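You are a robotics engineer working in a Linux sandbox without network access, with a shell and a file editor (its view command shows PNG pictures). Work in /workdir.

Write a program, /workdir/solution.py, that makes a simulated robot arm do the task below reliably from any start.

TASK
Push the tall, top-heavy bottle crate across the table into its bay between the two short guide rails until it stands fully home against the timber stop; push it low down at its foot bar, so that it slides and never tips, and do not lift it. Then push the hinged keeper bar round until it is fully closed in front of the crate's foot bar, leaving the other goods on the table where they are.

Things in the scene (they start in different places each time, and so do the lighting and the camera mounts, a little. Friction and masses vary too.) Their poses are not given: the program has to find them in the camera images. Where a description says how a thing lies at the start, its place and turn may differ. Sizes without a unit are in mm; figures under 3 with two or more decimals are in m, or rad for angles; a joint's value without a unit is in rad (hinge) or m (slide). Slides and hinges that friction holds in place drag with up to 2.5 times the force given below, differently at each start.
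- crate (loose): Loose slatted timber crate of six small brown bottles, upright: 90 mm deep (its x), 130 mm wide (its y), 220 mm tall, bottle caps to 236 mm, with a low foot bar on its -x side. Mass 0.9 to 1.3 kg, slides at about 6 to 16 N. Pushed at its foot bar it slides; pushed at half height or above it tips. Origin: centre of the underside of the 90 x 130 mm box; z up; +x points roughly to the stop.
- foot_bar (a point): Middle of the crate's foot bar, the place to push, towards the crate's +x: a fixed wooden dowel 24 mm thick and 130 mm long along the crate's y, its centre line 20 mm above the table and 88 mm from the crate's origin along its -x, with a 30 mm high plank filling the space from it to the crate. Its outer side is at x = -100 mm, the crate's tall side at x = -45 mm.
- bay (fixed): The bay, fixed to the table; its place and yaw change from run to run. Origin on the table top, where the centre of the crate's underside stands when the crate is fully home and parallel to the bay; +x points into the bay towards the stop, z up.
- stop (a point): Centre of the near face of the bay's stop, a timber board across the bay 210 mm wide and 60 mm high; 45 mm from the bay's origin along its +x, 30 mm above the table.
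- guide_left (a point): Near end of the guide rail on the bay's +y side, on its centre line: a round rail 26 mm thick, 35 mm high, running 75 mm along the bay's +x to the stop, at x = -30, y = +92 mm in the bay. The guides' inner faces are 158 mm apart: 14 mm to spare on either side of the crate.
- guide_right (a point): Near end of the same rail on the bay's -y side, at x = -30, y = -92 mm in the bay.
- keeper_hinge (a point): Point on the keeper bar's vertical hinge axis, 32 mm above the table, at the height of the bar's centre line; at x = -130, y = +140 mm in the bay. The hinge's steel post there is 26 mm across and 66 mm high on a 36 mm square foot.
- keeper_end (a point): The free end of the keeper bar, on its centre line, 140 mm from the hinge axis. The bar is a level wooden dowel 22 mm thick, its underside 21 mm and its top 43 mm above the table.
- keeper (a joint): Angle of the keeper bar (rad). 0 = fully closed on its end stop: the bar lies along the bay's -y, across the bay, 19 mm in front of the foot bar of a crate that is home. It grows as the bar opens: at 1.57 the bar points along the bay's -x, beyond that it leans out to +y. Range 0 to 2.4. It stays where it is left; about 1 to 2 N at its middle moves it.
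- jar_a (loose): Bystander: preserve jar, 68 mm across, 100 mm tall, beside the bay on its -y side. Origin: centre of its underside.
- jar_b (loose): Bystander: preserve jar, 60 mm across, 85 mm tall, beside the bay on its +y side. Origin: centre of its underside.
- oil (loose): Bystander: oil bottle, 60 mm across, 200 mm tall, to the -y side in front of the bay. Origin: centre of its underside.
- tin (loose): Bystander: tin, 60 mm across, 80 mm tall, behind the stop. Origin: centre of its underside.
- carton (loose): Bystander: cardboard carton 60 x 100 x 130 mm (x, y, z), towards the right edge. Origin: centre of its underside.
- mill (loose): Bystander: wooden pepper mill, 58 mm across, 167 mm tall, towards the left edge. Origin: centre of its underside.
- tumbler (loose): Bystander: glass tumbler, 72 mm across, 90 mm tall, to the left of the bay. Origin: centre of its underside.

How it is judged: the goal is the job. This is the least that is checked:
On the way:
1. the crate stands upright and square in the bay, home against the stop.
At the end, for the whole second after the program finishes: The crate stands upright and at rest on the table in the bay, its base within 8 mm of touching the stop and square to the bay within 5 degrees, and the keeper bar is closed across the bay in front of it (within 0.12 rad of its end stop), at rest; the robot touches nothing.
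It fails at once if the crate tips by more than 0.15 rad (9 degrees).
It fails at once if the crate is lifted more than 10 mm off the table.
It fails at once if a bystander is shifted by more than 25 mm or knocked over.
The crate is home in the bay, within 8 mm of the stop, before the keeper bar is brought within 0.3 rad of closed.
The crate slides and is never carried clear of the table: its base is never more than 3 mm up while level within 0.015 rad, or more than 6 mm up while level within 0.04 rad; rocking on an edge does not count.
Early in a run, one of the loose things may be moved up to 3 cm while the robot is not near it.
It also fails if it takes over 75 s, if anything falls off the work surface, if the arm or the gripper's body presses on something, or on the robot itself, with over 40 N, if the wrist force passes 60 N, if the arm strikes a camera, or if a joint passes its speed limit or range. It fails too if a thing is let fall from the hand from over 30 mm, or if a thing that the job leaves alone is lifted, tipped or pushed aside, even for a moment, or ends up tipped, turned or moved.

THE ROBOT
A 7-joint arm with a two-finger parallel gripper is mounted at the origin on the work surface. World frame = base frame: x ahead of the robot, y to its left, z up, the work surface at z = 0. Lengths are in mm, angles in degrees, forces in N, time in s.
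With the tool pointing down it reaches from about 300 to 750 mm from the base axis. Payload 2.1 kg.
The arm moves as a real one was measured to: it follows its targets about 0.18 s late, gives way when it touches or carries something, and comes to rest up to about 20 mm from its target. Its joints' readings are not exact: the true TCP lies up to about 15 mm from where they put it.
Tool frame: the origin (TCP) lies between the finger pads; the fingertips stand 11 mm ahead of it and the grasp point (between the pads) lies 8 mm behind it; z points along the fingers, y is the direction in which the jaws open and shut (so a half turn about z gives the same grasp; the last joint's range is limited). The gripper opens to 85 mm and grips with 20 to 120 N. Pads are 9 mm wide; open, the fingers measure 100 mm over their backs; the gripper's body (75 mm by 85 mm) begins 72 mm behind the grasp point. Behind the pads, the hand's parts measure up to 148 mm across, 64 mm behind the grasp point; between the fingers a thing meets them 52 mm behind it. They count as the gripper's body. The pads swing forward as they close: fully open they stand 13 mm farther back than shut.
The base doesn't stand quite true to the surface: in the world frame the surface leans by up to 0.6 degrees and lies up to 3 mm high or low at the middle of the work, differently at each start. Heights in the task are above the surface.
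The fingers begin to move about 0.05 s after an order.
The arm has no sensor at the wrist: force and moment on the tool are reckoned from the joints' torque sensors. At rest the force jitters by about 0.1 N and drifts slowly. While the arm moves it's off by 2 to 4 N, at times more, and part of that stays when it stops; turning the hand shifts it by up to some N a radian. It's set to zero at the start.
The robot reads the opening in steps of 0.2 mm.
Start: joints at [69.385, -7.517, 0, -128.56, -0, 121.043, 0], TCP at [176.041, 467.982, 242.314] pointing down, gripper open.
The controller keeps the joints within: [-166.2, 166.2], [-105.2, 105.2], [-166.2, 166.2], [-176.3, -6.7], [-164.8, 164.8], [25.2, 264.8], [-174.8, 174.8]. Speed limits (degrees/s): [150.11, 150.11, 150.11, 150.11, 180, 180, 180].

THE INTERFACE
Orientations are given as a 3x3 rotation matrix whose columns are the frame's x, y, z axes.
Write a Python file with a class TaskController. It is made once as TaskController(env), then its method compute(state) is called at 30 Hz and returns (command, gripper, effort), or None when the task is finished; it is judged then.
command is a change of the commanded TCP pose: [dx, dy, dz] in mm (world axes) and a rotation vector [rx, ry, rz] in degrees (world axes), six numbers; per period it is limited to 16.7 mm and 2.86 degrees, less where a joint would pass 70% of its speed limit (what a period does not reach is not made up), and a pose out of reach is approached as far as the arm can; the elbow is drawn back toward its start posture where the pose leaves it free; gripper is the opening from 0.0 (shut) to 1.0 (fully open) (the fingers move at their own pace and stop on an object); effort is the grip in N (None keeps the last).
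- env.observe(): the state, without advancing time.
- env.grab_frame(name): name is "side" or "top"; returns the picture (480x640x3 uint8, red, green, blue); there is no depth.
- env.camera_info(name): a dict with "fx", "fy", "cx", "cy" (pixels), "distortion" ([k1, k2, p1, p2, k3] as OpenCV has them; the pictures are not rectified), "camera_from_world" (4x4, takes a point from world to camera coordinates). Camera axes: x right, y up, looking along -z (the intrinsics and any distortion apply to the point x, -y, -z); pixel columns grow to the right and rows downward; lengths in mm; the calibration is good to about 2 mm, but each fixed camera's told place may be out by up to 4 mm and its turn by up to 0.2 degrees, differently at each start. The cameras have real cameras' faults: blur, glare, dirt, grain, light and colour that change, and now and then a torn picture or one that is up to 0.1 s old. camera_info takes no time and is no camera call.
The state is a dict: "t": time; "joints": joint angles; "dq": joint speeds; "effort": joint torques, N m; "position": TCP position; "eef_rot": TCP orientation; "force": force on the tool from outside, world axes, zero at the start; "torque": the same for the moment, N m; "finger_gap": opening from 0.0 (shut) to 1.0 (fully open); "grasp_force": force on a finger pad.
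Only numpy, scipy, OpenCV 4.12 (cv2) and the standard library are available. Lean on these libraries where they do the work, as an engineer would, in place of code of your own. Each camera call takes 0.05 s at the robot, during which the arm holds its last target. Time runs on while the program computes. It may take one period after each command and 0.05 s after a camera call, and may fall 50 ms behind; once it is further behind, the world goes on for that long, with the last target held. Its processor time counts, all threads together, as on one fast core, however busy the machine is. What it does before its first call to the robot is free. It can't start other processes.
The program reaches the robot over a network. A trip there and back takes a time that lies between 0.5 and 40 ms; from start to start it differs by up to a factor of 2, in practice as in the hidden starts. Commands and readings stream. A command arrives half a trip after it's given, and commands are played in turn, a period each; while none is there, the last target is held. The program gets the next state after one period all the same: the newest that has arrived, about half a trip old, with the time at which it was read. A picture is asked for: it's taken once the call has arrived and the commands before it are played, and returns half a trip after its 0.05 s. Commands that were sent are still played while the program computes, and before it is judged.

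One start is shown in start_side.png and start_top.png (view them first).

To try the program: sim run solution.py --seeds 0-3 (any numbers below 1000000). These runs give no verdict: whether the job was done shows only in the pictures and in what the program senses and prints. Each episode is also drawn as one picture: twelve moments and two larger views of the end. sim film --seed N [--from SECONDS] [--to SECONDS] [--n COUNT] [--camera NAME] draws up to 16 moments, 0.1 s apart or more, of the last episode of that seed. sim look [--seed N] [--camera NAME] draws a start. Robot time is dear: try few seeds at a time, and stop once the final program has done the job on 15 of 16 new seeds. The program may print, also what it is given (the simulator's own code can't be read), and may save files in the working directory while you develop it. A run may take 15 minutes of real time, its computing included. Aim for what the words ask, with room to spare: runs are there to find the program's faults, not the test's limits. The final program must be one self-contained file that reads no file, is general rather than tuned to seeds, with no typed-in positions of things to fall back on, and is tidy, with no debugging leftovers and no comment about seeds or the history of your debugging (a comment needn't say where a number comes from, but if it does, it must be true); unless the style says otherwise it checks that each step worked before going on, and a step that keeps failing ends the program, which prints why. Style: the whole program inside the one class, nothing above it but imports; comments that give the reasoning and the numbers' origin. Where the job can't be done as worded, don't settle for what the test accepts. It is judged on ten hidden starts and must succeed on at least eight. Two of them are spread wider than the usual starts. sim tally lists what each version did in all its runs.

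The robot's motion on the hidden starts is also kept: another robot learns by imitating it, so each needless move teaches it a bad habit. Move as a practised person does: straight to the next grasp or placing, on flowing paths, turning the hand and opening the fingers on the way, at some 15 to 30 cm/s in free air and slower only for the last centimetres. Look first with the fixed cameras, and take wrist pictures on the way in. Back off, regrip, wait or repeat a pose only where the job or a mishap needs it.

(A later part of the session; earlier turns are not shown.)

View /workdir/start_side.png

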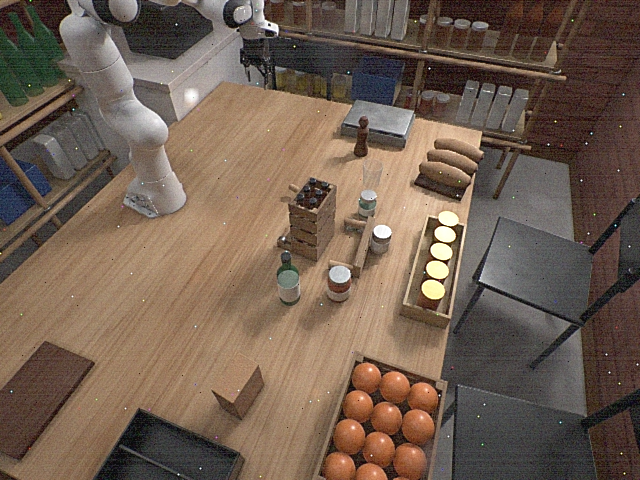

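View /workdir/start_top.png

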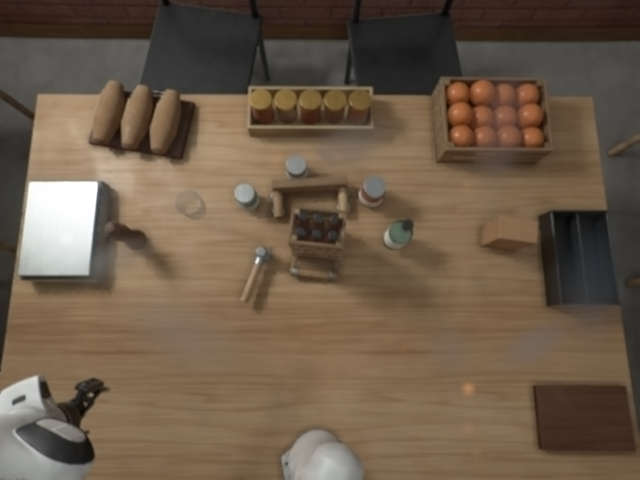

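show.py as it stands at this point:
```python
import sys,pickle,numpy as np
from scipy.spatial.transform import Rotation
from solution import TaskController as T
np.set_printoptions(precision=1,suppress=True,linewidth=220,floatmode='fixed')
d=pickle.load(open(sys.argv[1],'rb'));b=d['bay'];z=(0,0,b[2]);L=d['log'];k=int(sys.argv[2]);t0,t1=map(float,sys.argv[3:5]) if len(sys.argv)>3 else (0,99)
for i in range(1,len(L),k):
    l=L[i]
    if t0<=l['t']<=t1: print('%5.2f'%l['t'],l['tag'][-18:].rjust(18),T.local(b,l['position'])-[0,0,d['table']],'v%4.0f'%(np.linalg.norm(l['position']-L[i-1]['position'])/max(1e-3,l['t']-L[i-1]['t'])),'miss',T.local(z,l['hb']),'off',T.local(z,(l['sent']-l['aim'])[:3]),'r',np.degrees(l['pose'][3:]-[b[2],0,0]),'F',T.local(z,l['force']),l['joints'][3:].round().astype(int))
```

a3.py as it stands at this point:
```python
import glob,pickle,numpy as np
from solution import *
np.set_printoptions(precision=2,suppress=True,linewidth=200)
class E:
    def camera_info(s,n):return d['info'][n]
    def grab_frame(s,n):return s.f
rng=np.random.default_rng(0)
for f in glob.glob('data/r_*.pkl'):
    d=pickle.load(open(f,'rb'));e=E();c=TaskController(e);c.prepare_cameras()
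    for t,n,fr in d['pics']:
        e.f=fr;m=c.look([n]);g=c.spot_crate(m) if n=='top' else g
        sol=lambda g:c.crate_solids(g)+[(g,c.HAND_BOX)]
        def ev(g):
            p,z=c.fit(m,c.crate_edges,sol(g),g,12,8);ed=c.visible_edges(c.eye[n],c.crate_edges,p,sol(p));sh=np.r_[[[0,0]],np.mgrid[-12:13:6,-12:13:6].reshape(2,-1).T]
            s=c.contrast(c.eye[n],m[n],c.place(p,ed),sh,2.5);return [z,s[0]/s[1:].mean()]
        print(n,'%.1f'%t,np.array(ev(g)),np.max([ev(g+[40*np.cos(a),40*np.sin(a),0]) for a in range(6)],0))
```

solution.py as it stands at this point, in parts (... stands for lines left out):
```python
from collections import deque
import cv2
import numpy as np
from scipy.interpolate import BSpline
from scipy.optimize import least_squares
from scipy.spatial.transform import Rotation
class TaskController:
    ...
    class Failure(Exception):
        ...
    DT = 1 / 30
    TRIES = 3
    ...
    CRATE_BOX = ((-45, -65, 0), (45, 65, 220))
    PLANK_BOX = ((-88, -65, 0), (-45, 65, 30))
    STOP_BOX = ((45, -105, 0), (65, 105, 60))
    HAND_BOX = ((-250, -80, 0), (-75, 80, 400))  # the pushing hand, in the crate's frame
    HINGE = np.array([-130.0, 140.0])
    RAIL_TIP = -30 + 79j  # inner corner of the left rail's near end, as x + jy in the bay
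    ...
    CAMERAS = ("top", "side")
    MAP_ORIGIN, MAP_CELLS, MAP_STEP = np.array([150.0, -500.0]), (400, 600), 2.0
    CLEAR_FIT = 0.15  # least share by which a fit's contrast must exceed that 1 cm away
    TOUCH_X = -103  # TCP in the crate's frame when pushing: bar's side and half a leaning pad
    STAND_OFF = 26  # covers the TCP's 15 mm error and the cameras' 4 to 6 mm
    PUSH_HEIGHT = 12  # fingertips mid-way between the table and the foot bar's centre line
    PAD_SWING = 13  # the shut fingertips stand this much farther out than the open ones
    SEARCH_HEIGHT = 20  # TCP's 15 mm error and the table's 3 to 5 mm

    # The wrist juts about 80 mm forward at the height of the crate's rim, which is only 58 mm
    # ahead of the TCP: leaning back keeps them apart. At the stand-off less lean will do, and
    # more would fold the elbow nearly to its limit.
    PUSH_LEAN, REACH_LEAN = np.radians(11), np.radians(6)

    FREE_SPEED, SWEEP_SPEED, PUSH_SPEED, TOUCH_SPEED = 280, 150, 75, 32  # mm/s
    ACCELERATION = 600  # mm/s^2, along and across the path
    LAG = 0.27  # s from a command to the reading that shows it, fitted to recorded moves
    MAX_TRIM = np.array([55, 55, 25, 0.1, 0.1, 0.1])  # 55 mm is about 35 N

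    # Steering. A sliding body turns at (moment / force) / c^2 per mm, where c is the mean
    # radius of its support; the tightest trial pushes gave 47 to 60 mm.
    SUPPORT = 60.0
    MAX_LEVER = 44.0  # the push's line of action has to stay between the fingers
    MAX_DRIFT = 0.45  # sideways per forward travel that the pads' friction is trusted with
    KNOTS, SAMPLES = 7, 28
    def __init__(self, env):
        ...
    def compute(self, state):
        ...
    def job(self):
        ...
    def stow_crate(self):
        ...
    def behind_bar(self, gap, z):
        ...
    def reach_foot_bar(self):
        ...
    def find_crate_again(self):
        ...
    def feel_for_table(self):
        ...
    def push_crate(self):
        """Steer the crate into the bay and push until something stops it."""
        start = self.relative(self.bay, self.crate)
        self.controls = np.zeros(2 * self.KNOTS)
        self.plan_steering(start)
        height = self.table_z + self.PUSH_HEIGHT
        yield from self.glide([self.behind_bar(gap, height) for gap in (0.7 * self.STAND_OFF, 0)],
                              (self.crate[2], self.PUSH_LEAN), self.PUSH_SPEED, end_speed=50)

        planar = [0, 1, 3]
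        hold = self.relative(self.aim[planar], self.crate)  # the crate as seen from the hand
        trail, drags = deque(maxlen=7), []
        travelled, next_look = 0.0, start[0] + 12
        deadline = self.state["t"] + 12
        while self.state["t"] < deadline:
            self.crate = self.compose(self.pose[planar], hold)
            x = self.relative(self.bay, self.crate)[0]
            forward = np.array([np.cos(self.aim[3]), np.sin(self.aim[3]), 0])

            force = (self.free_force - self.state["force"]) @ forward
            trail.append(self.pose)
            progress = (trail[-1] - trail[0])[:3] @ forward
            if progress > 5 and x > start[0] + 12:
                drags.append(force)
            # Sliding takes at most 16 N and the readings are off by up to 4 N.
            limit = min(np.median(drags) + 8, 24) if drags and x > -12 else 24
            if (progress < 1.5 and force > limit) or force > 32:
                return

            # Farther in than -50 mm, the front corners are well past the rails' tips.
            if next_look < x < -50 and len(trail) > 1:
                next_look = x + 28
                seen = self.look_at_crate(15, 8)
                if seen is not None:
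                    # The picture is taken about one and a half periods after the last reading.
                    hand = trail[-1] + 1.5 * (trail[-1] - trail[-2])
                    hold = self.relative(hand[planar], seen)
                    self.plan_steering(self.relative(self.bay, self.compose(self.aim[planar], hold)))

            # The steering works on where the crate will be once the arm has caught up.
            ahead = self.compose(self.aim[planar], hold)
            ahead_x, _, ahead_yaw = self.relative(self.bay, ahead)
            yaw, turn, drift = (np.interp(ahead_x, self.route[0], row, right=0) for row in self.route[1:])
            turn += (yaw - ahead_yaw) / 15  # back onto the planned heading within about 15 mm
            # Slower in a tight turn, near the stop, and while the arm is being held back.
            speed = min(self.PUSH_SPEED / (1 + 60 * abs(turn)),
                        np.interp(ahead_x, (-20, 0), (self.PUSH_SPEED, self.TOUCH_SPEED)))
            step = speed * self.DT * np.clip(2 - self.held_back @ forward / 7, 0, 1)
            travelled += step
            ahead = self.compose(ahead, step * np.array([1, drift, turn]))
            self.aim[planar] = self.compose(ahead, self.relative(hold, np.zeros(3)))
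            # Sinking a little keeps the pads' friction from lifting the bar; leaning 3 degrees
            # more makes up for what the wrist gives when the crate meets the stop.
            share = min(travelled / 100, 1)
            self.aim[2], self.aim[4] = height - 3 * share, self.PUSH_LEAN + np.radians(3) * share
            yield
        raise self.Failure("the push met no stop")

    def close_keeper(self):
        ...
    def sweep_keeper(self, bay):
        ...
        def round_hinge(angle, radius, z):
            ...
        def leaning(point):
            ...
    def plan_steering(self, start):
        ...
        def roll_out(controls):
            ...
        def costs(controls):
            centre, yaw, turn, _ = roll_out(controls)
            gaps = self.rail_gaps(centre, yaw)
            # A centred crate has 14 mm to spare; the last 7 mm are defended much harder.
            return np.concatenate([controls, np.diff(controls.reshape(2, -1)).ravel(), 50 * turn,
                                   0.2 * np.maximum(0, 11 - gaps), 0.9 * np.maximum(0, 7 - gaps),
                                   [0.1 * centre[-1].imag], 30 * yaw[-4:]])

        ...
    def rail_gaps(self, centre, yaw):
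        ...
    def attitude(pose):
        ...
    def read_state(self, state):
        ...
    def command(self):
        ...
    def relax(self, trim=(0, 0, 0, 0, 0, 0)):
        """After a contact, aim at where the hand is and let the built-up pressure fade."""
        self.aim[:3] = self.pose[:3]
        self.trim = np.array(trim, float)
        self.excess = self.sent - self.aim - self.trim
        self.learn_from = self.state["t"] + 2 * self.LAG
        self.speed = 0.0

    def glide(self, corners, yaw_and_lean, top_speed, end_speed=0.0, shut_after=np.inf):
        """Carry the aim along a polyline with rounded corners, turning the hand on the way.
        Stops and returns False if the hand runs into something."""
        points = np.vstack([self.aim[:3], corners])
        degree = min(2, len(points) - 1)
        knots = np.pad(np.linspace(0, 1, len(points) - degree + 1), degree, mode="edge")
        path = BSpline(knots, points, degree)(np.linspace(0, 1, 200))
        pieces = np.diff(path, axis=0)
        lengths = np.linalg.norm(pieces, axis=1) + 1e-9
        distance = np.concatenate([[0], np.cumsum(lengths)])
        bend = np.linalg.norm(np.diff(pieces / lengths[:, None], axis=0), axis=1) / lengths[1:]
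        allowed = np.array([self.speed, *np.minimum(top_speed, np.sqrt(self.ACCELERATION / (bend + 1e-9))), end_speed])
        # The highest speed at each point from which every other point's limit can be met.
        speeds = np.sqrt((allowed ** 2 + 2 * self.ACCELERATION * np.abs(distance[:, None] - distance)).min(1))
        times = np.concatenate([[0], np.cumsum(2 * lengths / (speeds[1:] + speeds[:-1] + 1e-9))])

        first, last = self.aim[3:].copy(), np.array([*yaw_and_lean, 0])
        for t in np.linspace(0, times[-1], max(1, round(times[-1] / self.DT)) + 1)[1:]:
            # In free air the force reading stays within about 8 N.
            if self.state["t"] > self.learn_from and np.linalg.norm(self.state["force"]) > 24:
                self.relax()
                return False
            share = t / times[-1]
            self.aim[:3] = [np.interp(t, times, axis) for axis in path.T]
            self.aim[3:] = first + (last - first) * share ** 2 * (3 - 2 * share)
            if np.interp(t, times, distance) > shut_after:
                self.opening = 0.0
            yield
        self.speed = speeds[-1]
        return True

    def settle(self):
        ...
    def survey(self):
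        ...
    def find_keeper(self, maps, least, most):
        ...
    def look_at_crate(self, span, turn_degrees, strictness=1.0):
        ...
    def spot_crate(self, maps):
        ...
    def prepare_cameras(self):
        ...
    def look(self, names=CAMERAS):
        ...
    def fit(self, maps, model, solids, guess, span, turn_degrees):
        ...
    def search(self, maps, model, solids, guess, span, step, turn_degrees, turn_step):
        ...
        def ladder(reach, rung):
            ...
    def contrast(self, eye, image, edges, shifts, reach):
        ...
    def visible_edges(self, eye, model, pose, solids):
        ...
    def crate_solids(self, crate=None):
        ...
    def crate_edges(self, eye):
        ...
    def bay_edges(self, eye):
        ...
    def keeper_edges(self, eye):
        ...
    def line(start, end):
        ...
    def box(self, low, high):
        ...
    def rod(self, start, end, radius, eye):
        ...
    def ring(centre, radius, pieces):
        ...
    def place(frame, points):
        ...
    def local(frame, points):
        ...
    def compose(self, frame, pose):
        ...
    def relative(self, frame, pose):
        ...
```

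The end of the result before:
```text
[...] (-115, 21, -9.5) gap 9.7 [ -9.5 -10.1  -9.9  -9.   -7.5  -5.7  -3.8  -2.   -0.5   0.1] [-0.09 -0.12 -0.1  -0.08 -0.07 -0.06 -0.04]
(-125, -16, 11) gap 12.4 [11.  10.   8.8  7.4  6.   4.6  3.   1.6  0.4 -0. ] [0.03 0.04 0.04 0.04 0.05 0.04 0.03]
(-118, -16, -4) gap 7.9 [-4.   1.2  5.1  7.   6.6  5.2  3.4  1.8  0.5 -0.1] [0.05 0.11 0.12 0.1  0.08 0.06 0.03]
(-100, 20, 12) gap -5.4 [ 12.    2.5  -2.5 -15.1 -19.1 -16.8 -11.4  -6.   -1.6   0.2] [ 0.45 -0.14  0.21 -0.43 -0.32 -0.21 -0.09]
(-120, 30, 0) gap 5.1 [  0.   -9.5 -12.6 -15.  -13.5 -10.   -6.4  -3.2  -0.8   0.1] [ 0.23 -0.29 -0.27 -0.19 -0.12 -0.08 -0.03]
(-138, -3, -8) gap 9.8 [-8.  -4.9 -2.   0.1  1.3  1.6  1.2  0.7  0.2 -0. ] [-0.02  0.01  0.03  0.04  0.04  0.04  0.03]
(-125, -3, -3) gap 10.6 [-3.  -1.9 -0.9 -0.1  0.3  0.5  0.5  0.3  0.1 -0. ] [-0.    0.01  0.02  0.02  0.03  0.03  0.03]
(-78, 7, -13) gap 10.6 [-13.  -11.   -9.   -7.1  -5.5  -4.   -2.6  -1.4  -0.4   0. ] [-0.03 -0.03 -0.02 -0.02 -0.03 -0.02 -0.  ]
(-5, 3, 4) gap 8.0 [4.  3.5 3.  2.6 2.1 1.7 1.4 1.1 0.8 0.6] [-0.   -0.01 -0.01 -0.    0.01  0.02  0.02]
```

```bash
cd /workdir; sed -i 's/0.2 \* np.maximum(0, 11 - gaps), 0.9 \* np.maximum(0, 7 - gaps)/0.25 * np.maximum(0, 12 - gaps), 0.9 * np.maximum(0, 8 - gaps)/; s/the last 7 mm are defended/the last 8 mm are defended/' solution.py; rm -f data/r_*; cat solution.py devtail.py > dev.py
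cat dev.py - > sab1.py <<'E'
_D = TaskController
class TaskController(_D):
    def survey(s):
        yield from _D.survey(s)
        s.crate = s.crate + [20, -22, 0.05]; s.keeper = 1.0
E
cat dev.py - > sab2.py <<'E'
_D = TaskController
class TaskController(_D):
    n = 0
    def push_crate(s):
        s.n += 1
        if s.n == 1: s.bay = s.compose(s.bay, (0, 19, 0))
        yield from _D.push_crate(s)
        if s.n == 1: s.bay = s.compose(s.bay, (0, -19, 0))
E
sim run sab1.py --seeds 23; sim run sab2.py --seeds 24
```

```text
seed 23: ran (19.67 s, 0.23 s of it while the program computed)
  peaks (forces smoothed over 0.04 s; joint_speed as a share of its limit): {'wrist_N': 23.58, 'joint_speed': 0.3}
  printed:
    2.85 guess [-92.6  -4.7  -3.6] seen ([-116.0, 14.4, -6.6], 'hand', [-123.0, -8.9, 4.5]) clar 0.40/0.38 gap 99.0
    4.46 guess [-116.    14.4   -6.6] seen ([-116.0, 14.4, -6.1], 'hand', [-130.8, 2.4, -1.5]) clar 0.42/0.38 gap 99.0
    5.58 guess [-103.7   13.4   -7.1] seen ([-109.9, 13.9, -8.6], 'hand', [-96.8, -2.3, 1.5]) clar 0.39/0.38 gap 11.1
    6.16 guess [-75.1   7.7  -8.1] seen ([-70.4, 6.9, -8.1], 'hand', [-99.1, -1.9, 1.5]) clar 0.42/0.38 gap 13.0
    7.58 guess [-2.7 -2.  -0.3] seen ([-1.5, 0.4, -0.3], 'hand', [-96.4, -5.5, 1.9]) clar 0.55/0.38 gap 12.9
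    11.03 keeper from 1.00 False [-125.4   47.    33.8] table 3.5 bay [624.1 -73.3  -8.8]
    The keeper is still 2.19 rad open.
    17.23 keeper from 2.19 True [-144.4   44.3   35.1] table 3.5 bay [624.1 -73.3  -8.8]
    The crate is home and the keeper is closed.
    /workdir/data/r_624_-73.pkl
seed 23 drawn, picture: /workdir/pics/film_30_23.png
1 run
seed 24: ran (12.02 s, 0.17 s of it while the program computed)
  peaks (forces smoothed over 0.04 s; joint_speed as a share of its limit): {'wrist_N': 45.44, 'joint_speed': 0.41}
  printed:
    2.42 guess [-118.5    0.2   -9. ] seen ([-118.5, 0.2, -9.0], 'hand', [-141.3, 12.1, 3.4]) clar 0.31/0.31 gap 99.0
    4.01 guess [-118.5    0.2   -9. ] seen ([-119.3, -0.6, -8.5], 'hand', [-128.4, 2.6, -0.8]) clar 0.31/0.31 gap 99.0
    5.20 guess [-106.3  -23.1    2.1] seen ([-110.1, -20.0, 0.1], 'hand', [-99.2, -6.6, 2.0]) clar 0.34/0.31 gap 6.7
    5.82 guess [-77.5  -9.6   6.5] seen ([-76.7, -6.6, 8.5], 'hand', [-99.1, -8.1, 1.1]) clar 0.41/0.31 gap 9.1
    6.34 guess [-68.3  14.1   7.7] seen ([-66.8, 16.4, 8.7], 'hand', [-96.8, -8.3, 0.2]) clar 0.44/0.31 gap 11.5
    The crate halted 67 mm short and 9 degrees askew.
    8.22 guess [-76.   16.4  -6.8] seen ([-73.8, 20.9, 2.2], 'hand', [-104.2, 11.7, -9.0]) clar 0.44/0.31 gap -8.4
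    The crate halted 74 mm short and 2 degrees askew.
    10.02 guess [-80.2  20.7 -10.5] seen ([-77.2, 23.6, -0.5], 'hand', [-104.4, 14.9, -10.0]) clar 0.39/0.31 gap -8.6
    The crate halted 77 mm short and -0 degrees askew.
    Stopped: the crate will not go home.
    /workdir/data/r_631_45.pkl
seed 24 drawn, picture: /workdir/pics/film_31_24.png
1 run
```

```bash
cd /workdir; python3 show.py data/r_631_45.pkl 2 5.9 8.4 | cut -c1-160; python3 show.py data/r_624_-73.pkl 3 2.7 4.6| cut -c1-160
```

```text
 5.97 h_crate/push_crate [-161.1   -6.6   14.2] v  75 miss [-0.5  0.2 -4.0] off [12.4  2.4 -3.7] r [ 9.8 13.3 -0.0] F [-11.5  -5.6   7.9] [-154   -3  179   -5]
 6.04 h_crate/push_crate [-160.6   -6.9   13.6] v   6 miss [ 2.5  1.9 -3.6] off [12.9  2.8 -4.3] r [ 9.8 13.2 -0.1] F [-13.3  -4.1  10.9] [-154   -3  179   -5]
 6.11 h_crate/push_crate [-160.6   -6.8   13.5] v   3 miss [ 4.8  2.8 -3.5] off [14.0  3.4 -4.9] r [ 9.9 13.2 -0.2] F [-13.1  -4.7  10.6] [-154   -3  179   -5]
 6.17 h_crate/push_crate [-160.4   -6.7   13.5] v   3 miss [ 6.4  3.6 -3.5] off [15.3  4.1 -5.4] r [ 9.8 13.2 -0.3] F [-16.6  -6.6  14.4] [-154   -3  179   -4]
 6.24 h_crate/push_crate [-160.3   -6.5   13.3] v   4 miss [ 9.2  4.9 -3.5] off [16.9  4.9 -5.8] r [ 9.5 13.1 -0.5] F [-20.7  -8.3  19.4] [-154   -3  179   -4]
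 6.31 h_crate/push_crate [-160.9   -6.4   13.0] v  20 miss [13.7  6.6 -3.2] off [18.9  5.9 -6.2] r [ 9.1 12.8 -0.6] F [-24.0  -9.6  22.6] [-154   -3  178   -3]
 6.46   stow_crate/glide [-161.8   -6.4   12.8] v   4 miss [23.2  9.8 -3.3] off [16.8  6.2 -3.6] r [ 8.1 12.1 -0.7] F [-29.6 -10.3  26.3] [-153   -3  177   -2]
 6.53   stow_crate/glide [-162.0   -6.4   12.8] v   3 miss [25.3 10.4 -3.3] off [ 5.8  2.2 -1.2] r [ 7.9 11.9 -0.8] F [-29.0 -10.2  26.3] [-153   -3  177   -1]
 6.59   stow_crate/glide [-162.6   -6.6   12.8] v  13 miss [20.8  8.4 -2.6] off [ 2.1  0.8 -0.4] r [ 7.8 11.8 -0.8] F [-18.2  -5.6  18.3] [-153   -3  176   -1]
 6.66   stow_crate/glide [-163.4   -6.8   13.0] v  12 miss [11.7  4.6 -1.5] off [ 0.8  0.3 -0.2] r [ 7.6 11.9 -0.7] F [-7.0 -3.1  6.9] [-153   -2  177   -1]
 6.72   stow_crate/glide [-164.4   -6.5   12.6] v  20 miss [ 3.3  1.2 -0.1] off [ 0.3  0.1 -0.1] r [ 7.5 12.1 -0.7] F [-0.4 -0.3  0.1] [-154   -2  177   -1]
 6.79   stow_crate/glide [-167.2   -5.1   11.3] v  63 miss [-0.0 -0.7  1.5] off [ 0.1  0.0 -0.0] r [ 7.4 12.1 -0.5] F [ 0.1 -0.6 -0.9] [-154   -2  178   -1]
 6.86   stow_crate/glide [-172.6   -3.2    8.7] v 104 miss [-1.0 -2.0  4.0] off [ 0.0  0.0 -0.0] r [ 7.5 11.7 -0.3] F [-0.3 -0.2 -0.7] [-155   -2  178   -1]
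 6.92   push_crate/glide [-179.3   -1.2    6.2] v 109 miss [-1.9 -3.3  6.5] off [-0.0 -0.2  0.5] r [ 7.5 11.2 -0.1] F [ 1.4 -0.1 -1.3] [-155   -2  178   -1]
 6.99   push_crate/glide [-185.0    0.4    4.8] v  84 miss [-2.9 -4.1  8.0] off [-0.4 -0.9  1.8] r [ 7.7 10.8  0.1] F [-0.6  0.5 -0.4] [-156   -2  178   -2]
 7.06   push_crate/glide [-188.7    1.1    4.5] v  48 miss [-3.3 -4.5  8.3] off [-1.2 -1.8  3.6] r [ 7.9 10.6  0.2] F [-1.1  1.2 -0.1] [-157   -1  178   -2]
 7.12   push_crate/glide [-190.0    1.4    5.2] v  16 miss [-3.6 -4.5  7.5] off [-1.8 -2.6  4.8] r [ 8.0 10.7  0.2] F [-0.2  1.2 -0.5] [-157   -1  178   -2]
 7.19   push_crate/glide [-189.0    1.3    6.6] v  28 miss [-3.2 -4.1  6.0] off [-2.3 -3.2  5.5] r [ 8.1 10.8  0.2] F [ 0.0  1.1 -1.2] [-157   -1  178   -2]
 7.26   push_crate/glide [-187.8    0.9    8.1] v  31 miss [-0.9 -3.1  4.3] off [-2.2 -3.4  5.7] r [ 8.2 11.0  0.1] F [-0.5  1.0 -0.8] [-157   -1  178   -2]
 7.33 h_crate/push_crate [-185.6    0.6    9.8] v  44 miss [ 1.8 -2.1  2.4] off [-1.6 -3.5  5.7] r [ 8.3 11.3  0.1] F [-1.0  0.9 -0.9] [-157   -1  178   -2]
 7.39 h_crate/push_crate [-182.3    0.8   11.6] v  62 miss [ 3.6 -1.5  0.5] off [-0.8 -3.7  5.6] r [ 8.4 11.6  0.0] F [-0.9  2.1 -1.3] [-156   -1  178   -3]
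 7.46 h_crate/push_crate [-178.4    0.9   13.5] v  65 miss [ 4.7 -0.9 -1.5] off [ 0.0 -3.7  5.3] r [ 8.3 11.9 -0.0] F [-1.8  1.1 -1.4] [-156   -1  178   -2]
 7.53 h_crate/push_crate [-174.9    1.4   15.2] v  58 miss [ 5.1  1.0 -3.2] off [ 0.8 -3.5  4.6] r [ 7.1 12.0 -0.0] F [-1.8  0.3 -1.4] [-155   -1  177   -1]
 7.59 h_crate/push_crate [-172.1    4.4   16.7] v  72 miss [ 4.7  2.4 -4.8] off [ 1.3 -3.0  3.9] r [ 5.2 12.0  0.0] F [-0.8 -0.5  0.5] [-155   -3  177    3]
 7.66 h_crate/push_crate [-170.0   10.4   18.0] v 106 miss [ 4.1  2.5 -6.1] off [ 1.6 -2.6  3.1] r [ 2.9 12.0  0.1] F [-2.3 -1.9  1.0] [-154   -4  176    7]
 7.72 h_crate/push_crate [-172.0   16.3   17.4] v  92 miss [ 8.0  2.7 -5.6] off [ 2.6 -2.3  2.5] r [ 0.7 11.3  0.1] F [-11.7  -6.5  11.5] [-154   -6  175   12]
 7.79 h_crate/push_crate [-174.2   21.2   16.9] v  76 miss [12.3  3.6 -5.1] off [ 4.2 -2.0  2.0] r [-1.4 10.8 -0.0] F [-15.2  -4.9  16.5] [-154   -7  174   16]
 7.86 h_crate/push_crate [-176.0   24.8   17.1] v  58 miss [16.8  4.9 -5.5] off [ 6.8 -1.3  1.3] r [-3.4 10.4 -0.1] F [-15.5  -4.1  14.8] [-154   -8  173   20]
 7.92 h_crate/push_crate [-177.1   27.4   17.2] v  37 miss [21.1  5.7 -5.6] off [10.3 -0.3  0.5] r [-4.8 10.0 -0.2] F [-17.2  -5.1  17.4] [-153   -8  173   22]
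 7.99 h_crate/push_crate [-177.7   28.3   17.3] v   8 miss [24.7  6.0 -5.8] off [14.6  0.7 -0.5] r [-5.5  9.8 -0.3] F [-19.4  -5.7  19.2] [-153   -8  172   23]
 8.06 h_crate/push_crate [-177.9   28.3   17.4] v   3 miss [27.1  5.8 -5.9] off [19.0  1.6 -1.4] r [-5.9  9.7 -0.3] F [-21.7  -5.2  21.5] [-153   -8  172   23]
 8.12 h_crate/push_crate [-178.1   28.3   17.4] v   3 miss [28.0  5.3 -5.9] off [23.3  2.3 -2.3] r [-6.3  9.6 -0.4] F [-24.3  -5.4  23.0] [-153   -8  172   24]
 8.19 h_crate/push_crate [-178.3   28.4   17.4] v   3 miss [28.2  5.1 -6.0] off [27.2  2.9 -3.1] r [-6.6  9.5 -0.4] F [-26.7  -6.1  25.3] [-153   -9  172   24]
 8.35   stow_crate/glide [-178.4   28.6   17.5] v   2 miss [28.4  5.0 -6.1] off [25.4  3.8 -4.1] r [-7.2  9.4 -0.5] F [-31.9  -6.5  29.4] [-153   -9  171   25]
 2.72 ach_foot_bar/glide [-250.3   39.7  150.2] v 250 miss [ 3.4  2.6 -3.9] off [-1.0 -1.2  1.3] r [1.1 6.6 1.2] F [-2.8 -3.0  1.8] [-162  -14  143   18]
 2.82 ach_foot_bar/glide [-241.6   24.1  134.6] v 229 miss [ 6.6  0.0 -2.5] off [-0.9 -1.2  1.2] r [-1.5  6.8  1.2] F [-3.0 -4.5  0.9] [-162  -14  147   18]
 2.99 ach_foot_bar/glide [-232.7    8.2  106.5] v 165 miss [ 9.4 -1.8 -0.7] off [-0.4 -1.3  1.2] r [-3.6  6.8  0.5] F [-2.0 -1.8 -0.0] [-162  -14  153   18]
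 3.09 ach_foot_bar/glide [-232.1    5.7   94.0] v 108 miss [10.0 -1.4 -0.4] off [ 1.6 -1.6  1.1] r [-3.6  6.5 -0.1] F [-0.1 -3.8  0.8] [-162  -14  155   18]
 3.19 ach_foot_bar/glide [-232.5    7.3   85.9] v  77 miss [ 7.8 -0.0  1.4] off [ 3.8 -1.7  1.4] r [-3.3  6.3 -0.5] F [-2.3 -4.6  0.9] [-162  -14  156   18]
 3.29 ach_foot_bar/glide [-233.0   12.5   78.8] v  95 miss [ 2.6  1.3 -0.4] off [ 3.9 -1.5  1.5] r [-3.3  6.3 -0.5] F [-0.8 -4.7  1.9] [-162  -13  157   19]
 3.39 ach_foot_bar/glide [-234.6   18.3   69.7] v 117 miss [-1.4  1.8 -3.1] off [ 3.6 -1.3  1.1] r [-3.7  6.4 -0.3] F [-1.5 -2.7  2.7] [-162  -12  160   19]
 3.49 ach_foot_bar/glide [-237.3   23.0   57.8] v 137 miss [-2.7  1.7 -4.4] off [ 3.2 -1.1  0.7] r [-4.3  6.5 -0.1] F [-2.6 -2.4  2.5] [-163  -12  162   20]
 3.59 ate/feel_for_table [-240.2   25.6   44.1] v 143 miss [-2.4  2.0 -4.6] off [ 3.0 -0.9  0.3] r [-5.0  6.5 -0.0] F [-3.7 -3.6  1.5] [-163  -10  165   20]
 3.69 ate/feel_for_table [-242.5   26.4   30.9] v 127 miss [-1.3  2.5 -4.1] off [ 2.8 -0.6 -0.3] r [-5.6  6.3 -0.1] F [-3.9 -3.8  0.7] [-163   -9  168   20]
 3.79 ate/feel_for_table [-244.9   27.0   20.6] v  93 miss [ 0.8  2.3 -1.9] off [ 3.0  0.0 -0.8] r [-6.0  6.0 -0.2] F [-2.1 -3.5 -1.0] [-163   -8  170   20]
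 3.89 ate/feel_for_table [-246.8   28.4   14.2] v  56 miss [2.6 1.0 0.3] off [ 3.9  0.2 -0.5] r [-6.3  5.8 -0.3] F [-1.8 -4.9  0.5] [-163   -7  171   20]
 3.99 ate/feel_for_table [-247.5   30.0   10.6] v  34 miss [ 3.4 -0.7  0.7] off [ 4.8 -0.2 -0.2] r [-6.6  5.8 -0.2] F [-1.3 -4.2  0.7] [-163   -6  172   20]
 4.09 ate/feel_for_table [-247.4   31.2    8.4] v  22 miss [ 3.3 -1.8 -0.3] off [ 5.5 -0.7 -0.4] r [-7.0  5.9 -0.1] F [-2.2 -3.7  2.3] [-163   -5  172   20]
 4.19 ate/feel_for_table [-247.2   31.5    6.4] v  21 miss [ 3.0 -2.2 -1.5] off [ 6.1 -1.2 -0.9] r [-7.4  6.0  0.1] F [-1.8 -3.1  2.4] [-163   -5  173   20]
 4.29 ate/feel_for_table [-246.8   31.3    4.0] v  26 miss [ 2.6 -2.0 -2.3] off [ 6.7 -1.7 -1.5] r [-7.7  6.0  0.2] F [-2.4 -3.3  1.6] [-163   -4  174   20]
 4.39 ate/feel_for_table [-246.3   30.8    1.1] v  32 miss [ 2.1 -1.5 -2.6] off [ 7.1 -1.9 -2.1] r [-7.6  6.1  0.2] F [-2.3 -3.5  1.5] [-163   -4  174   20]
 4.58   push_crate/glide [-245.6   30.6    0.2] v   4 miss [ 1.4 -1.3 -7.6] off [ 7.6 -2.3 -0.3] r [-7.9  6.1  0.4] F [-11.8  -2.7  17.7] [-163   -3  174   19]
```

```bash
cd /workdir; python3 - <<'E'
s=open('solution.py').read()
def rep(a,b):
    global s
    assert s.count(a)==1,(a,s.count(a)); s=s.replace(a,b)
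rep('''            force = (self.free_force - self.state["force"]) @ forward
''','''            load = self.state["force"] - self.free_force
            force = -load @ forward
''')
rep('''            # Sliding takes at most 16 N and the readings are off by up to 4 N.
            limit = min(np.median(drags) + 8, 24) if drags and x > -12 else 24
            if (progress < 1.5 and force > limit) or force > 32:
                return
''','''            # Halted means still, under clearly more than the sliding force, which is 16 N at
            # most. Short of the stop the margin is wider, so that rubbing a rail does not count.
            limit = np.median(drags or [16]) + (8 if x > -12 else 12)
            if (progress < 1.5 and force > limit) or np.linalg.norm(load) > 34:
                return
''')
rep('''            # Sinking a little keeps the pads' friction from lifting the bar; leaning 3 degrees
            # more makes up for what the wrist gives when the crate meets the stop.
            share = min(travelled / 100, 1)
            self.aim[2], self.aim[4] = height - 3 * share, self.PUSH_LEAN + np.radians(3) * share
''','''            # Leaning 3 degrees more makes up for what the wrist gives at the stop.
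            self.aim[4] = self.PUSH_LEAN + np.radians(3) * min(travelled / 100, 1)
            # The pads stick to the bar, so the height yields until they bear down with about
            # 3 N: lifting would tip the crate, and pressing harder would add to its drag.
            down_force += 0.3 * (load[2] - down_force)
            self.aim[2] = height + np.clip(0.4 * (down_force - 3), -3, 5)
''')
rep("travelled, next_look = 0.0, start[0] + 12","travelled, down_force, next_look = 0.0, 3.0, start[0] + 12")
rep("MAX_TRIM = np.array([55, 55, 25, 0.1, 0.1, 0.1])  # 55 mm is about 35 N","MAX_TRIM = np.array([70, 70, 25, 0.1, 0.1, 0.1])  # enough for the hardest push")
rep("280, 150, 75, 32","280, 150, 70, 32")
# no learning of the height while the hand is still rising off the table
rep("        self.learn_from = self.state[\"t\"] + 2 * self.LAG","        self.learn_from = self.state[\"t\"] + 3 * self.LAG")
rep('''            if self.state["t"] > self.learn_from and np.linalg.norm(self.state["force"]) > 24:''','''            if self.state["t"] > self.learn_from and np.linalg.norm(self.state["force"]) > 24:''')
rep('''aim at where the hand is and let the built-up pressure fade."""''','''aim at where the hand is and let the built-up pressure fade.
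        The trim is not learnt until the hand has come free."""''')
open('solution.py','w').write(s)
E
cat > stats.py <<'E'
import glob,pickle,numpy as np
from solution import TaskController as T
for f in sorted(glob.glob('data/r_*.pkl')):
    d=pickle.load(open(f,'rb'));L=d['log'];b=d['bay'];z=(0,0,b[2])
    F0=np.median([l['force'] for l in L if 'feel' in l['tag']][-12:-2],0)
    P=[l for l in L if l['tag'].endswith('/push_crate')];M=[l for l in P if -175<T.local(b,l['position'])[0]<-110]
    F=np.array([T.local(z,l['force']-F0) for l in M]);h=np.array([l['position'][2]-d['table'] for l in P[10:]])
    K=[l for l in L if 'sweep' in l['tag']];ks=[l for l in K if l['finger_gap']<.05]
    Q=np.array([l['joints'] for l in L])
    print(f[5:],'drag %.1f Fz %.1f..%.1f..%.1f'%(-np.median(F[:,0]),F[:,2].min(),np.median(F[:,2]),F[:,2].max()),'h %.0f..%.0f'%(h.min(),h.max()),'retreat h %.0f'%min(l['position'][2]-d['table'] for l in K[:25]),'keeper tip %.0f'%min(l['position'][2]-d['table']-13 for l in ks),'Fk %.0f'%max(np.linalg.norm(l['force']-F0) for l in ks),'q4 %.0f q5 %.0f..%.0f'%(Q[:,3].min(),Q[:,4].min(),Q[:,4].max()),'T %.1f'%L[-1]['t'])
E
rm -f data/r_*; cat solution.py devtail.py > dev.py; sim run dev.py --seeds 22,25,26,27; python3 stats.py;  python3 show.py data/r_671_5.pkl 3 4.3 8.6 | cut -c1-160
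```

```text
seed 22: ran (14.15 s, 0.13 s of it while the program computed)
  peaks (forces smoothed over 0.04 s; joint_speed as a share of its limit): {'wrist_N': 20.75, 'joint_speed': 0.27}
  printed:
    2.67 guess [-121.5   19.1    8. ] seen ([-121.5, 19.1, 7.5], 'hand', [-141.4, 18.1, 1.3]) clar 0.44/0.47 gap 99.0
    4.26 guess [-121.5   19.1    7.5] seen ([-121.5, 19.1, 8.0], 'hand', [-128.5, 0.5, -0.7]) clar 0.45/0.47 gap 99.0
    5.44 guess [-109.    21.6   -0.8] seen ([-112.8, 20.3, -2.3], 'hand', [-99.2, -1.3, 1.5]) clar 0.47/0.47 gap 7.3
    6.09 guess [-80.   11.5  -8. ] seen ([-78.6, 9.1, -9.0], 'hand', [-99.0, 2.1, 1.4]) clar 0.46/0.47 gap 9.9
    6.67 guess [-50.8  -1.   -7.2] seen ([-48.6, -1.9, -7.7], 'hand', [-97.5, 1.0, 1.9]) clar 0.46/0.47 gap 11.9
    7.92 guess [-1.1 -1.4 -0.1] seen ([-0.3, 0.0, -0.1], 'hand', [-95.5, -1.6, 2.4]) clar 0.51/0.47 gap 11.0
    11.71 keeper from 1.85 True [-144.1   46.3   34.2] table 1.2 bay [670.8   4.9   3.2]
    The crate is home and the keeper is closed.
    /workdir/data/r_671_5.pkl
seed 25: ran (14.1 s, 0.17 s of it while the program computed)
  peaks (forces smoothed over 0.04 s; joint_speed as a share of its limit): {'wrist_N': 26.89, 'joint_speed': 0.39}
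  printed:
    2.66 guess [-139.5  -10.     6. ] seen ([-139.5, -10.0, 6.0], 'hand', [-138.4, 20.4, 0.6]) clar 0.38/0.41 gap 99.0
    4.23 guess [-139.5  -10.     6. ] seen ([-139.5, -10.0, 6.0], 'hand', [-128.3, 0.7, -0.2]) clar 0.40/0.41 gap 99.0
    5.35 guess [-126.3   -7.9    5.2] seen ([-130.0, -9.5, 2.7], 'hand', [-99.1, -3.0, 2.5]) clar 0.39/0.41 gap 13.1
    5.90 guess [-96.6  -7.6   2.7] seen ([-99.6, -7.7, 3.2], 'hand', [-93.6, -2.0, 2.0]) clar 0.40/0.41 gap 11.4
    6.48 guess [-67.7  -4.9   4.1] seen ([-61.7, -4.7, 4.1], 'hand', [-95.8, -1.9, 2.1]) clar 0.38/0.41 gap 11.8
    7.87 guess [-4.5  0.6 -0.2] seen ([-1.5, 0.7, -0.2], 'hand', [-95.4, -1.7, 1.9]) clar 0.42/0.41 gap 13.1
    11.68 keeper from 1.90 True [-143.6   46.2   37.3] table 3.5 bay [651.2 -19.7  -2.5]
    The crate is home and the keeper is closed.
    /workdir/data/r_651_-20.pkl
seed 26: ran (14.16 s, 0.17 s of it while the program computed)
  peaks (forces smoothed over 0.04 s; joint_speed as a share of its limit): {'wrist_N': 18.79, 'joint_speed': 0.26}
  printed:
    2.68 guess [-107.2    0.9   -8. ] seen ([-107.2, 0.9, -8.0], 'hand', [-148.0, 14.4, 1.3]) clar 0.51/0.42 gap 99.0
    4.30 guess [-107.2    0.9   -8. ] seen ([-107.2, 0.9, -8.0], 'hand', [-128.7, -0.1, -0.1]) clar 0.51/0.42 gap 99.0
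    5.47 guess [-95.1   0.5  -4.9] seen ([-99.1, -2.2, -5.9], 'hand', [-99.3, 1.3, 1.0]) clar 0.50/0.42 gap 11.1
    6.09 guess [-65.   -6.5   0.1] seen ([-61.9, -5.2, -0.4], 'hand', [-100.1, -2.4, 2.1]) clar 0.48/0.42 gap 9.4
    7.55 guess [-1.3  0.3  0.5] seen ([-2.1, 0.3, 1.5], 'hand', [-95.9, -1.3, 1.3]) clar 0.48/0.42 gap 13.3
    11.70 keeper from 2.11 True [-142.7   44.8   31.2] table -0.1 bay [682.    6.6   5. ]
    The crate is home and the keeper is closed.
    /workdir/data/r_682_7.pkl
seed 27: ran (13.67 s, 0.09 s of it while the program computed)
  peaks (forces smoothed over 0.04 s; joint_speed as a share of its limit): {'wrist_N': 20.81, 'joint_speed': 0.28}
  printed:
    2.61 guess [-104.1   10.4   -6.7] seen ([-104.2, 11.2, -6.2], 'hand', [-144.5, 14.1, 1.5]) clar 0.45/0.46 gap 99.0
    4.15 guess [-104.2   11.2   -6.2] seen ([-104.2, 11.2, -6.7], 'hand', [-128.8, -1.4, 0.4]) clar 0.45/0.46 gap 99.0
    5.23 guess [-92.1  10.5  -6.1] seen ([-95.0, 8.8, -8.1], 'hand', [-100.3, -1.5, 2.0]) clar 0.44/0.46 gap 11.4
    5.78 guess [-63.1   2.   -6.4] seen ([-60.1, 2.2, -5.9], 'hand', [-100.9, -1.2, 1.4]) clar 0.44/0.46 gap 11.9
    7.19 guess [-1.9 -1.8 -0.2] seen ([-0.6, -0.2, -0.2], 'hand', [-98.6, -4.1, 1.9]) clar 0.50/0.46 gap 12.7
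    11.24 keeper from 2.03 True [-144.3   46.    34.9] table 2.5 bay [640.1 -44.2  -4. ]
    The crate is home and the keeper is closed.
    /workdir/data/r_640_-44.pkl
seed 22 drawn, picture: /workdir/pics/film_35_22.png
seed 25 drawn, picture: /workdir/pics/film_35_25.png
seed 26 drawn, picture: /workdir/pics/film_35_26.png
seed 27 drawn, picture: /workdir/pics/film_35_27.png
4 run
r_640_-44.pkl drag 3.6 Fz 2.8..3.7..5.1 h 12..15 retreat h 10 keeper tip 11 Fk 11 q4 -161 q5 -13..3 T 12.2
r_651_-20.pkl drag 3.5 Fz 2.4..4.4..7.0 h 13..14 retreat h 11 keeper tip 11 Fk 14 q4 -165 q5 -17..29 T 12.6
r_671_5.pkl drag 4.2 Fz 0.7..2.3..4.0 h 11..14 retreat h 9 keeper tip 11 Fk 11 q4 -159 q5 -12..21 T 12.7
r_682_7.pkl drag 2.3 Fz 1.7..3.2..4.7 h 11..15 retreat h 10 keeper tip 11 Fk 8 q4 -156 q5 -10..9 T 12.7
 4.38   push_crate/glide [-248.4    1.6    0.4] v   5 miss [-0.9  0.7 -7.6] off [ 7.4 -3.0 -0.3] r [6.9 6.4 0.2] F [-8.0  2.5 17.3] [-156   19  172  -27]
 4.47   push_crate/glide [-248.4    1.6    0.4] v   0 miss [-0.8  0.4 -5.2] off [ 7.4 -3.1  2.3] r [6.9 6.4 0.2] F [-7.5  1.3 15.6] [-156   19  172  -27]
 4.58   push_crate/glide [-248.3    1.7    0.6] v   2 miss [-0.6  0.1 -0.3] off [ 7.4 -3.2  2.8] r [7.0 6.4 0.2] F [-6.4  0.5  8.7] [-156   19  172  -27]
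 4.67   push_crate/glide [-246.3    1.7    1.6] v  43 miss [-0.8  0.2  0.9] off [ 7.4 -3.2  3.0] r [7.1 6.6 0.2] F [-1.1  1.1  1.3] [-156   19  172  -27]
 4.78   push_crate/glide [-239.7    2.0    4.4] v  79 miss [-2.9  0.4  2.1] off [ 7.4 -3.2  3.0] r [ 7.2  7.6 -0.1] F [-1.1  2.1  0.4] [-156   19  173  -27]
 4.88 w_crate/push_crate [-232.7    2.6    7.6] v  74 miss [-4.0  0.4  2.1] off [ 7.4 -3.2  3.0] r [ 7.3  8.8 -0.2] F [-0.3  2.5  0.0] [-156   20  174  -28]
 4.97 w_crate/push_crate [-226.9    3.4   10.3] v  58 miss [-3.2  0.5  1.1] off [ 7.4 -3.2  3.0] r [ 7.3  9.8 -0.1] F [-0.5  0.9  0.5] [-155   21  174  -29]
 5.08 w_crate/push_crate [-222.4    4.1   12.5] v  47 miss [-1.8  1.5 -0.8] off [ 6.9 -2.8  2.9] r [ 6.9 10.4 -0.1] F [-0.4  0.8 -0.3] [-155   21  175  -28]
 5.17 w_crate/push_crate [-219.6    7.3   13.8] v  47 miss [-0.5  2.6 -3.0] off [ 6.7 -2.0  2.0] r [ 5.1 10.7  0.1] F [-1.2  1.2 -0.8] [-155   21  175  -26]
 5.28 w_crate/push_crate [-217.6   12.9   14.0] v  65 miss [ 1.5  1.9 -3.7] off [ 7.3 -1.6  1.0] r [ 2.9 10.8  0.3] F [-1.4 -1.3 -0.9] [-155   20  175  -22]
 5.38 w_crate/push_crate [-214.6   19.1   13.9] v  70 miss [ 2.8 -0.2 -3.8] off [ 8.1 -1.9  0.2] r [ 0.7 11.1  0.3] F [-2.6  0.2  3.3] [-155   19  176  -17]
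 5.56 w_crate/push_crate [-206.6   28.6   13.8] v  67 miss [ 3.5 -3.7 -4.0] off [ 8.9 -2.7 -0.7] r [-3.3 11.5  0.3] F [-2.6  0.2  1.3] [-154   16  176   -9]
 5.66 w_crate/push_crate [-202.2   31.8   13.5] v  48 miss [ 3.7 -4.6 -3.1] off [10.0 -4.1 -1.6] r [-4.7 11.6  0.3] F [-3.0  1.2  4.8] [-153   15  176   -7]
 5.76 w_crate/push_crate [-198.2   32.4   13.5] v  43 miss [ 3.0 -4.5 -2.8] off [10.7 -5.2 -2.1] r [-5.7 11.8  0.3] F [-3.4  2.1  3.6] [-152   15  176   -5]
 5.86 w_crate/push_crate [-192.8   31.4   13.7] v  62 miss [ 1.8 -3.6 -2.7] off [10.8 -5.8 -2.6] r [-6.6 12.1  0.3] F [-4.1  1.8  1.8] [-152   15  176   -4]
 5.96 w_crate/push_crate [-185.9   29.6   13.6] v  75 miss [ 1.2 -2.2 -2.2] off [11.0 -6.1 -3.1] r [-7.4 12.4  0.2] F [-3.5  3.5  2.1] [-151   14  176   -3]
 6.06 w_crate/push_crate [-178.5   27.6   13.3] v  76 miss [ 0.4 -1.5 -2.0] off [11.1 -6.3 -3.5] r [-7.6 12.7  0.0] F [-4.9  2.3  3.3] [-150   14  176   -2]
 6.24 w_crate/push_crate [-165.3   22.0   13.1] v  74 miss [-1.3 -0.0 -2.3] off [10.7 -6.3 -4.1] r [-7.6 13.4 -0.2] F [-3.0  2.6  3.6] [-148   13  176   -2]
 6.34 w_crate/push_crate [-160.4   19.2   12.7] v  48 miss [-1.6  0.8 -1.7] off [10.3 -6.0 -4.5] r [-7.7 13.5 -0.2] F [-2.7  3.1  3.7] [-147   13  176   -2]
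 6.44 w_crate/push_crate [-156.3   17.8   12.2] v  43 miss [-2.5  0.9 -0.9] off [ 9.7 -5.8 -4.6] r [-7.6 13.7 -0.2] F [-3.7  2.7  5.1] [-146   13  176   -2]
 6.54 w_crate/push_crate [-151.8   15.9   12.0] v  52 miss [-2.0  0.9 -0.6] off [ 9.2 -5.6 -4.7] r [-7.0 13.8 -0.1] F [-4.1  1.8  3.5] [-145   12  176   -3]
 6.64 w_crate/push_crate [-146.9   13.1   11.9] v  58 miss [-1.0  1.4 -0.4] off [ 9.1 -5.3 -4.8] r [-6.1 13.9 -0.1] F [-3.6  0.8  3.3] [-145   12  176   -4]
 6.83 w_crate/push_crate [-137.0    7.9   12.0] v  60 miss [-0.1  2.5 -0.4] off [ 9.1 -4.6 -4.9] r [-4.2 14.0 -0.1] F [-1.5  1.4  2.8] [-143   12  175   -7]
 6.92 w_crate/push_crate [-132.7    6.0   11.7] v  41 miss [ 0.3  2.7 -0.3] off [ 9.2 -3.9 -5.0] r [-3.6 14.0 -0.1] F [-3.4  1.3  3.8] [-142   11  175   -8]
 7.03 w_crate/push_crate [-128.9    4.7   11.4] v  41 miss [-0.5  2.6  0.0] off [ 9.1 -3.3 -4.9] r [-2.6 14.1 -0.2] F [-2.6  1.7  3.6] [-141   11  174   -9]
 7.12 w_crate/push_crate [-124.5    3.0   11.1] v  52 miss [-0.1  2.5  0.2] off [ 9.0 -2.8 -4.8] r [-1.4 14.0 -0.2] F [-5.2  1.6  3.4] [-140   11  174  -10]
 7.22 w_crate/push_crate [-119.2    1.3   11.2] v  57 miss [0.5 2.2 0.1] off [ 9.2 -2.4 -4.8] r [-0.4 14.0 -0.2] F [-5.1  1.3  2.4] [-139   11  173  -12]
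 7.33 w_crate/push_crate [-113.4    0.0   11.2] v  61 miss [0.8 1.9 0.2] off [ 9.4 -2.0 -4.8] r [ 0.5 13.9 -0.1] F [-4.4  1.0  2.0] [-138   10  173  -12]
 7.42 w_crate/push_crate [-107.3   -0.8   11.1] v  60 miss [0.7 1.3 0.2] off [ 9.5 -1.7 -4.8] r [ 1.2 13.9 -0.1] F [-4.2  1.4  1.6] [-137   10  172  -13]
 7.53 w_crate/push_crate [-101.7   -1.4   11.0] v  55 miss [0.1 0.8 0.1] off [ 9.5 -1.6 -4.7] r [ 1.8 14.0 -0.1] F [-4.5 -0.0  2.2] [-136   10  172  -14]
 7.62 w_crate/push_crate [-96.9  -1.5  10.9] v  44 miss [-0.4  0.4 -0.1] off [ 9.3 -1.6 -4.8] r [ 2.1 14.0 -0.1] F [-5.0  0.9  2.4] [-135   10  171  -14]
 7.72 w_crate/push_crate [-95.8  -1.3  10.6] v   2 miss [ 2.0 -0.0  0.2] off [ 9.8 -1.6 -4.7] r [ 2.2 13.7  0.0] F [-9.9  2.6  6.1] [-135   10  171  -14]
 7.83 w_crate/push_crate [-95.9  -1.4  10.7] v   2 miss [5.3 0.0 0.1] off [11.4 -1.6 -4.7] r [ 2.3 13.4  0.1] F [-10.5   2.5   5.4] [-134    9  170  -14]
 7.92 sweep_keeper/glide [-95.8  -1.5  10.9] v   2 miss [8.4 0.1 0.6] off [17.3 -0.9 -2.0] r [ 2.3 13.1  0.2] F [-12.1   3.0   6.0] [-134    9  170  -14]
 8.11 sweep_keeper/glide [-95.8  -1.6  11.0] v   1 miss [13.8  0.2  1.2] off [ 3.7 -0.2 -0.4] r [ 2.4 12.6  0.3] F [-15.3   2.7   7.5] [-134    9  169  -14]
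 8.21 sweep_keeper/glide [-96.3  -1.6  10.7] v   7 miss [9.1 0.2 1.0] off [ 0.8 -0.0 -0.1] r [ 2.4 12.5  0.3] F [-9.4  2.5  7.5] [-134    9  169  -14]
 8.31 sweep_keeper/glide [-97.1  -1.3  10.6] v  12 miss [ 0.6 -0.1  1.0] off [ 0.2 -0.0 -0.0] r [ 2.5 13.0  0.2] F [-0.2  1.9  1.3] [-134    9  170  -14]
 8.41 sweep_keeper/glide [-100.8    0.5    9.3] v  64 miss [-3.2 -1.4  4.4] off [ 0.0 -0.0 -0.0] r [ 2.5 13.3  0.2] F [-0.6  1.2 -0.4] [-135    9  171  -14]
 8.51 sweep_keeper/glide [-110.0    4.5   10.0] v 120 miss [-5.1 -3.2  9.0] off [ 0.0 -0.0 -0.0] r [ 2.8 13.2  0.3] F [-0.5 -0.7 -3.1] [-137    9  171  -14]
```

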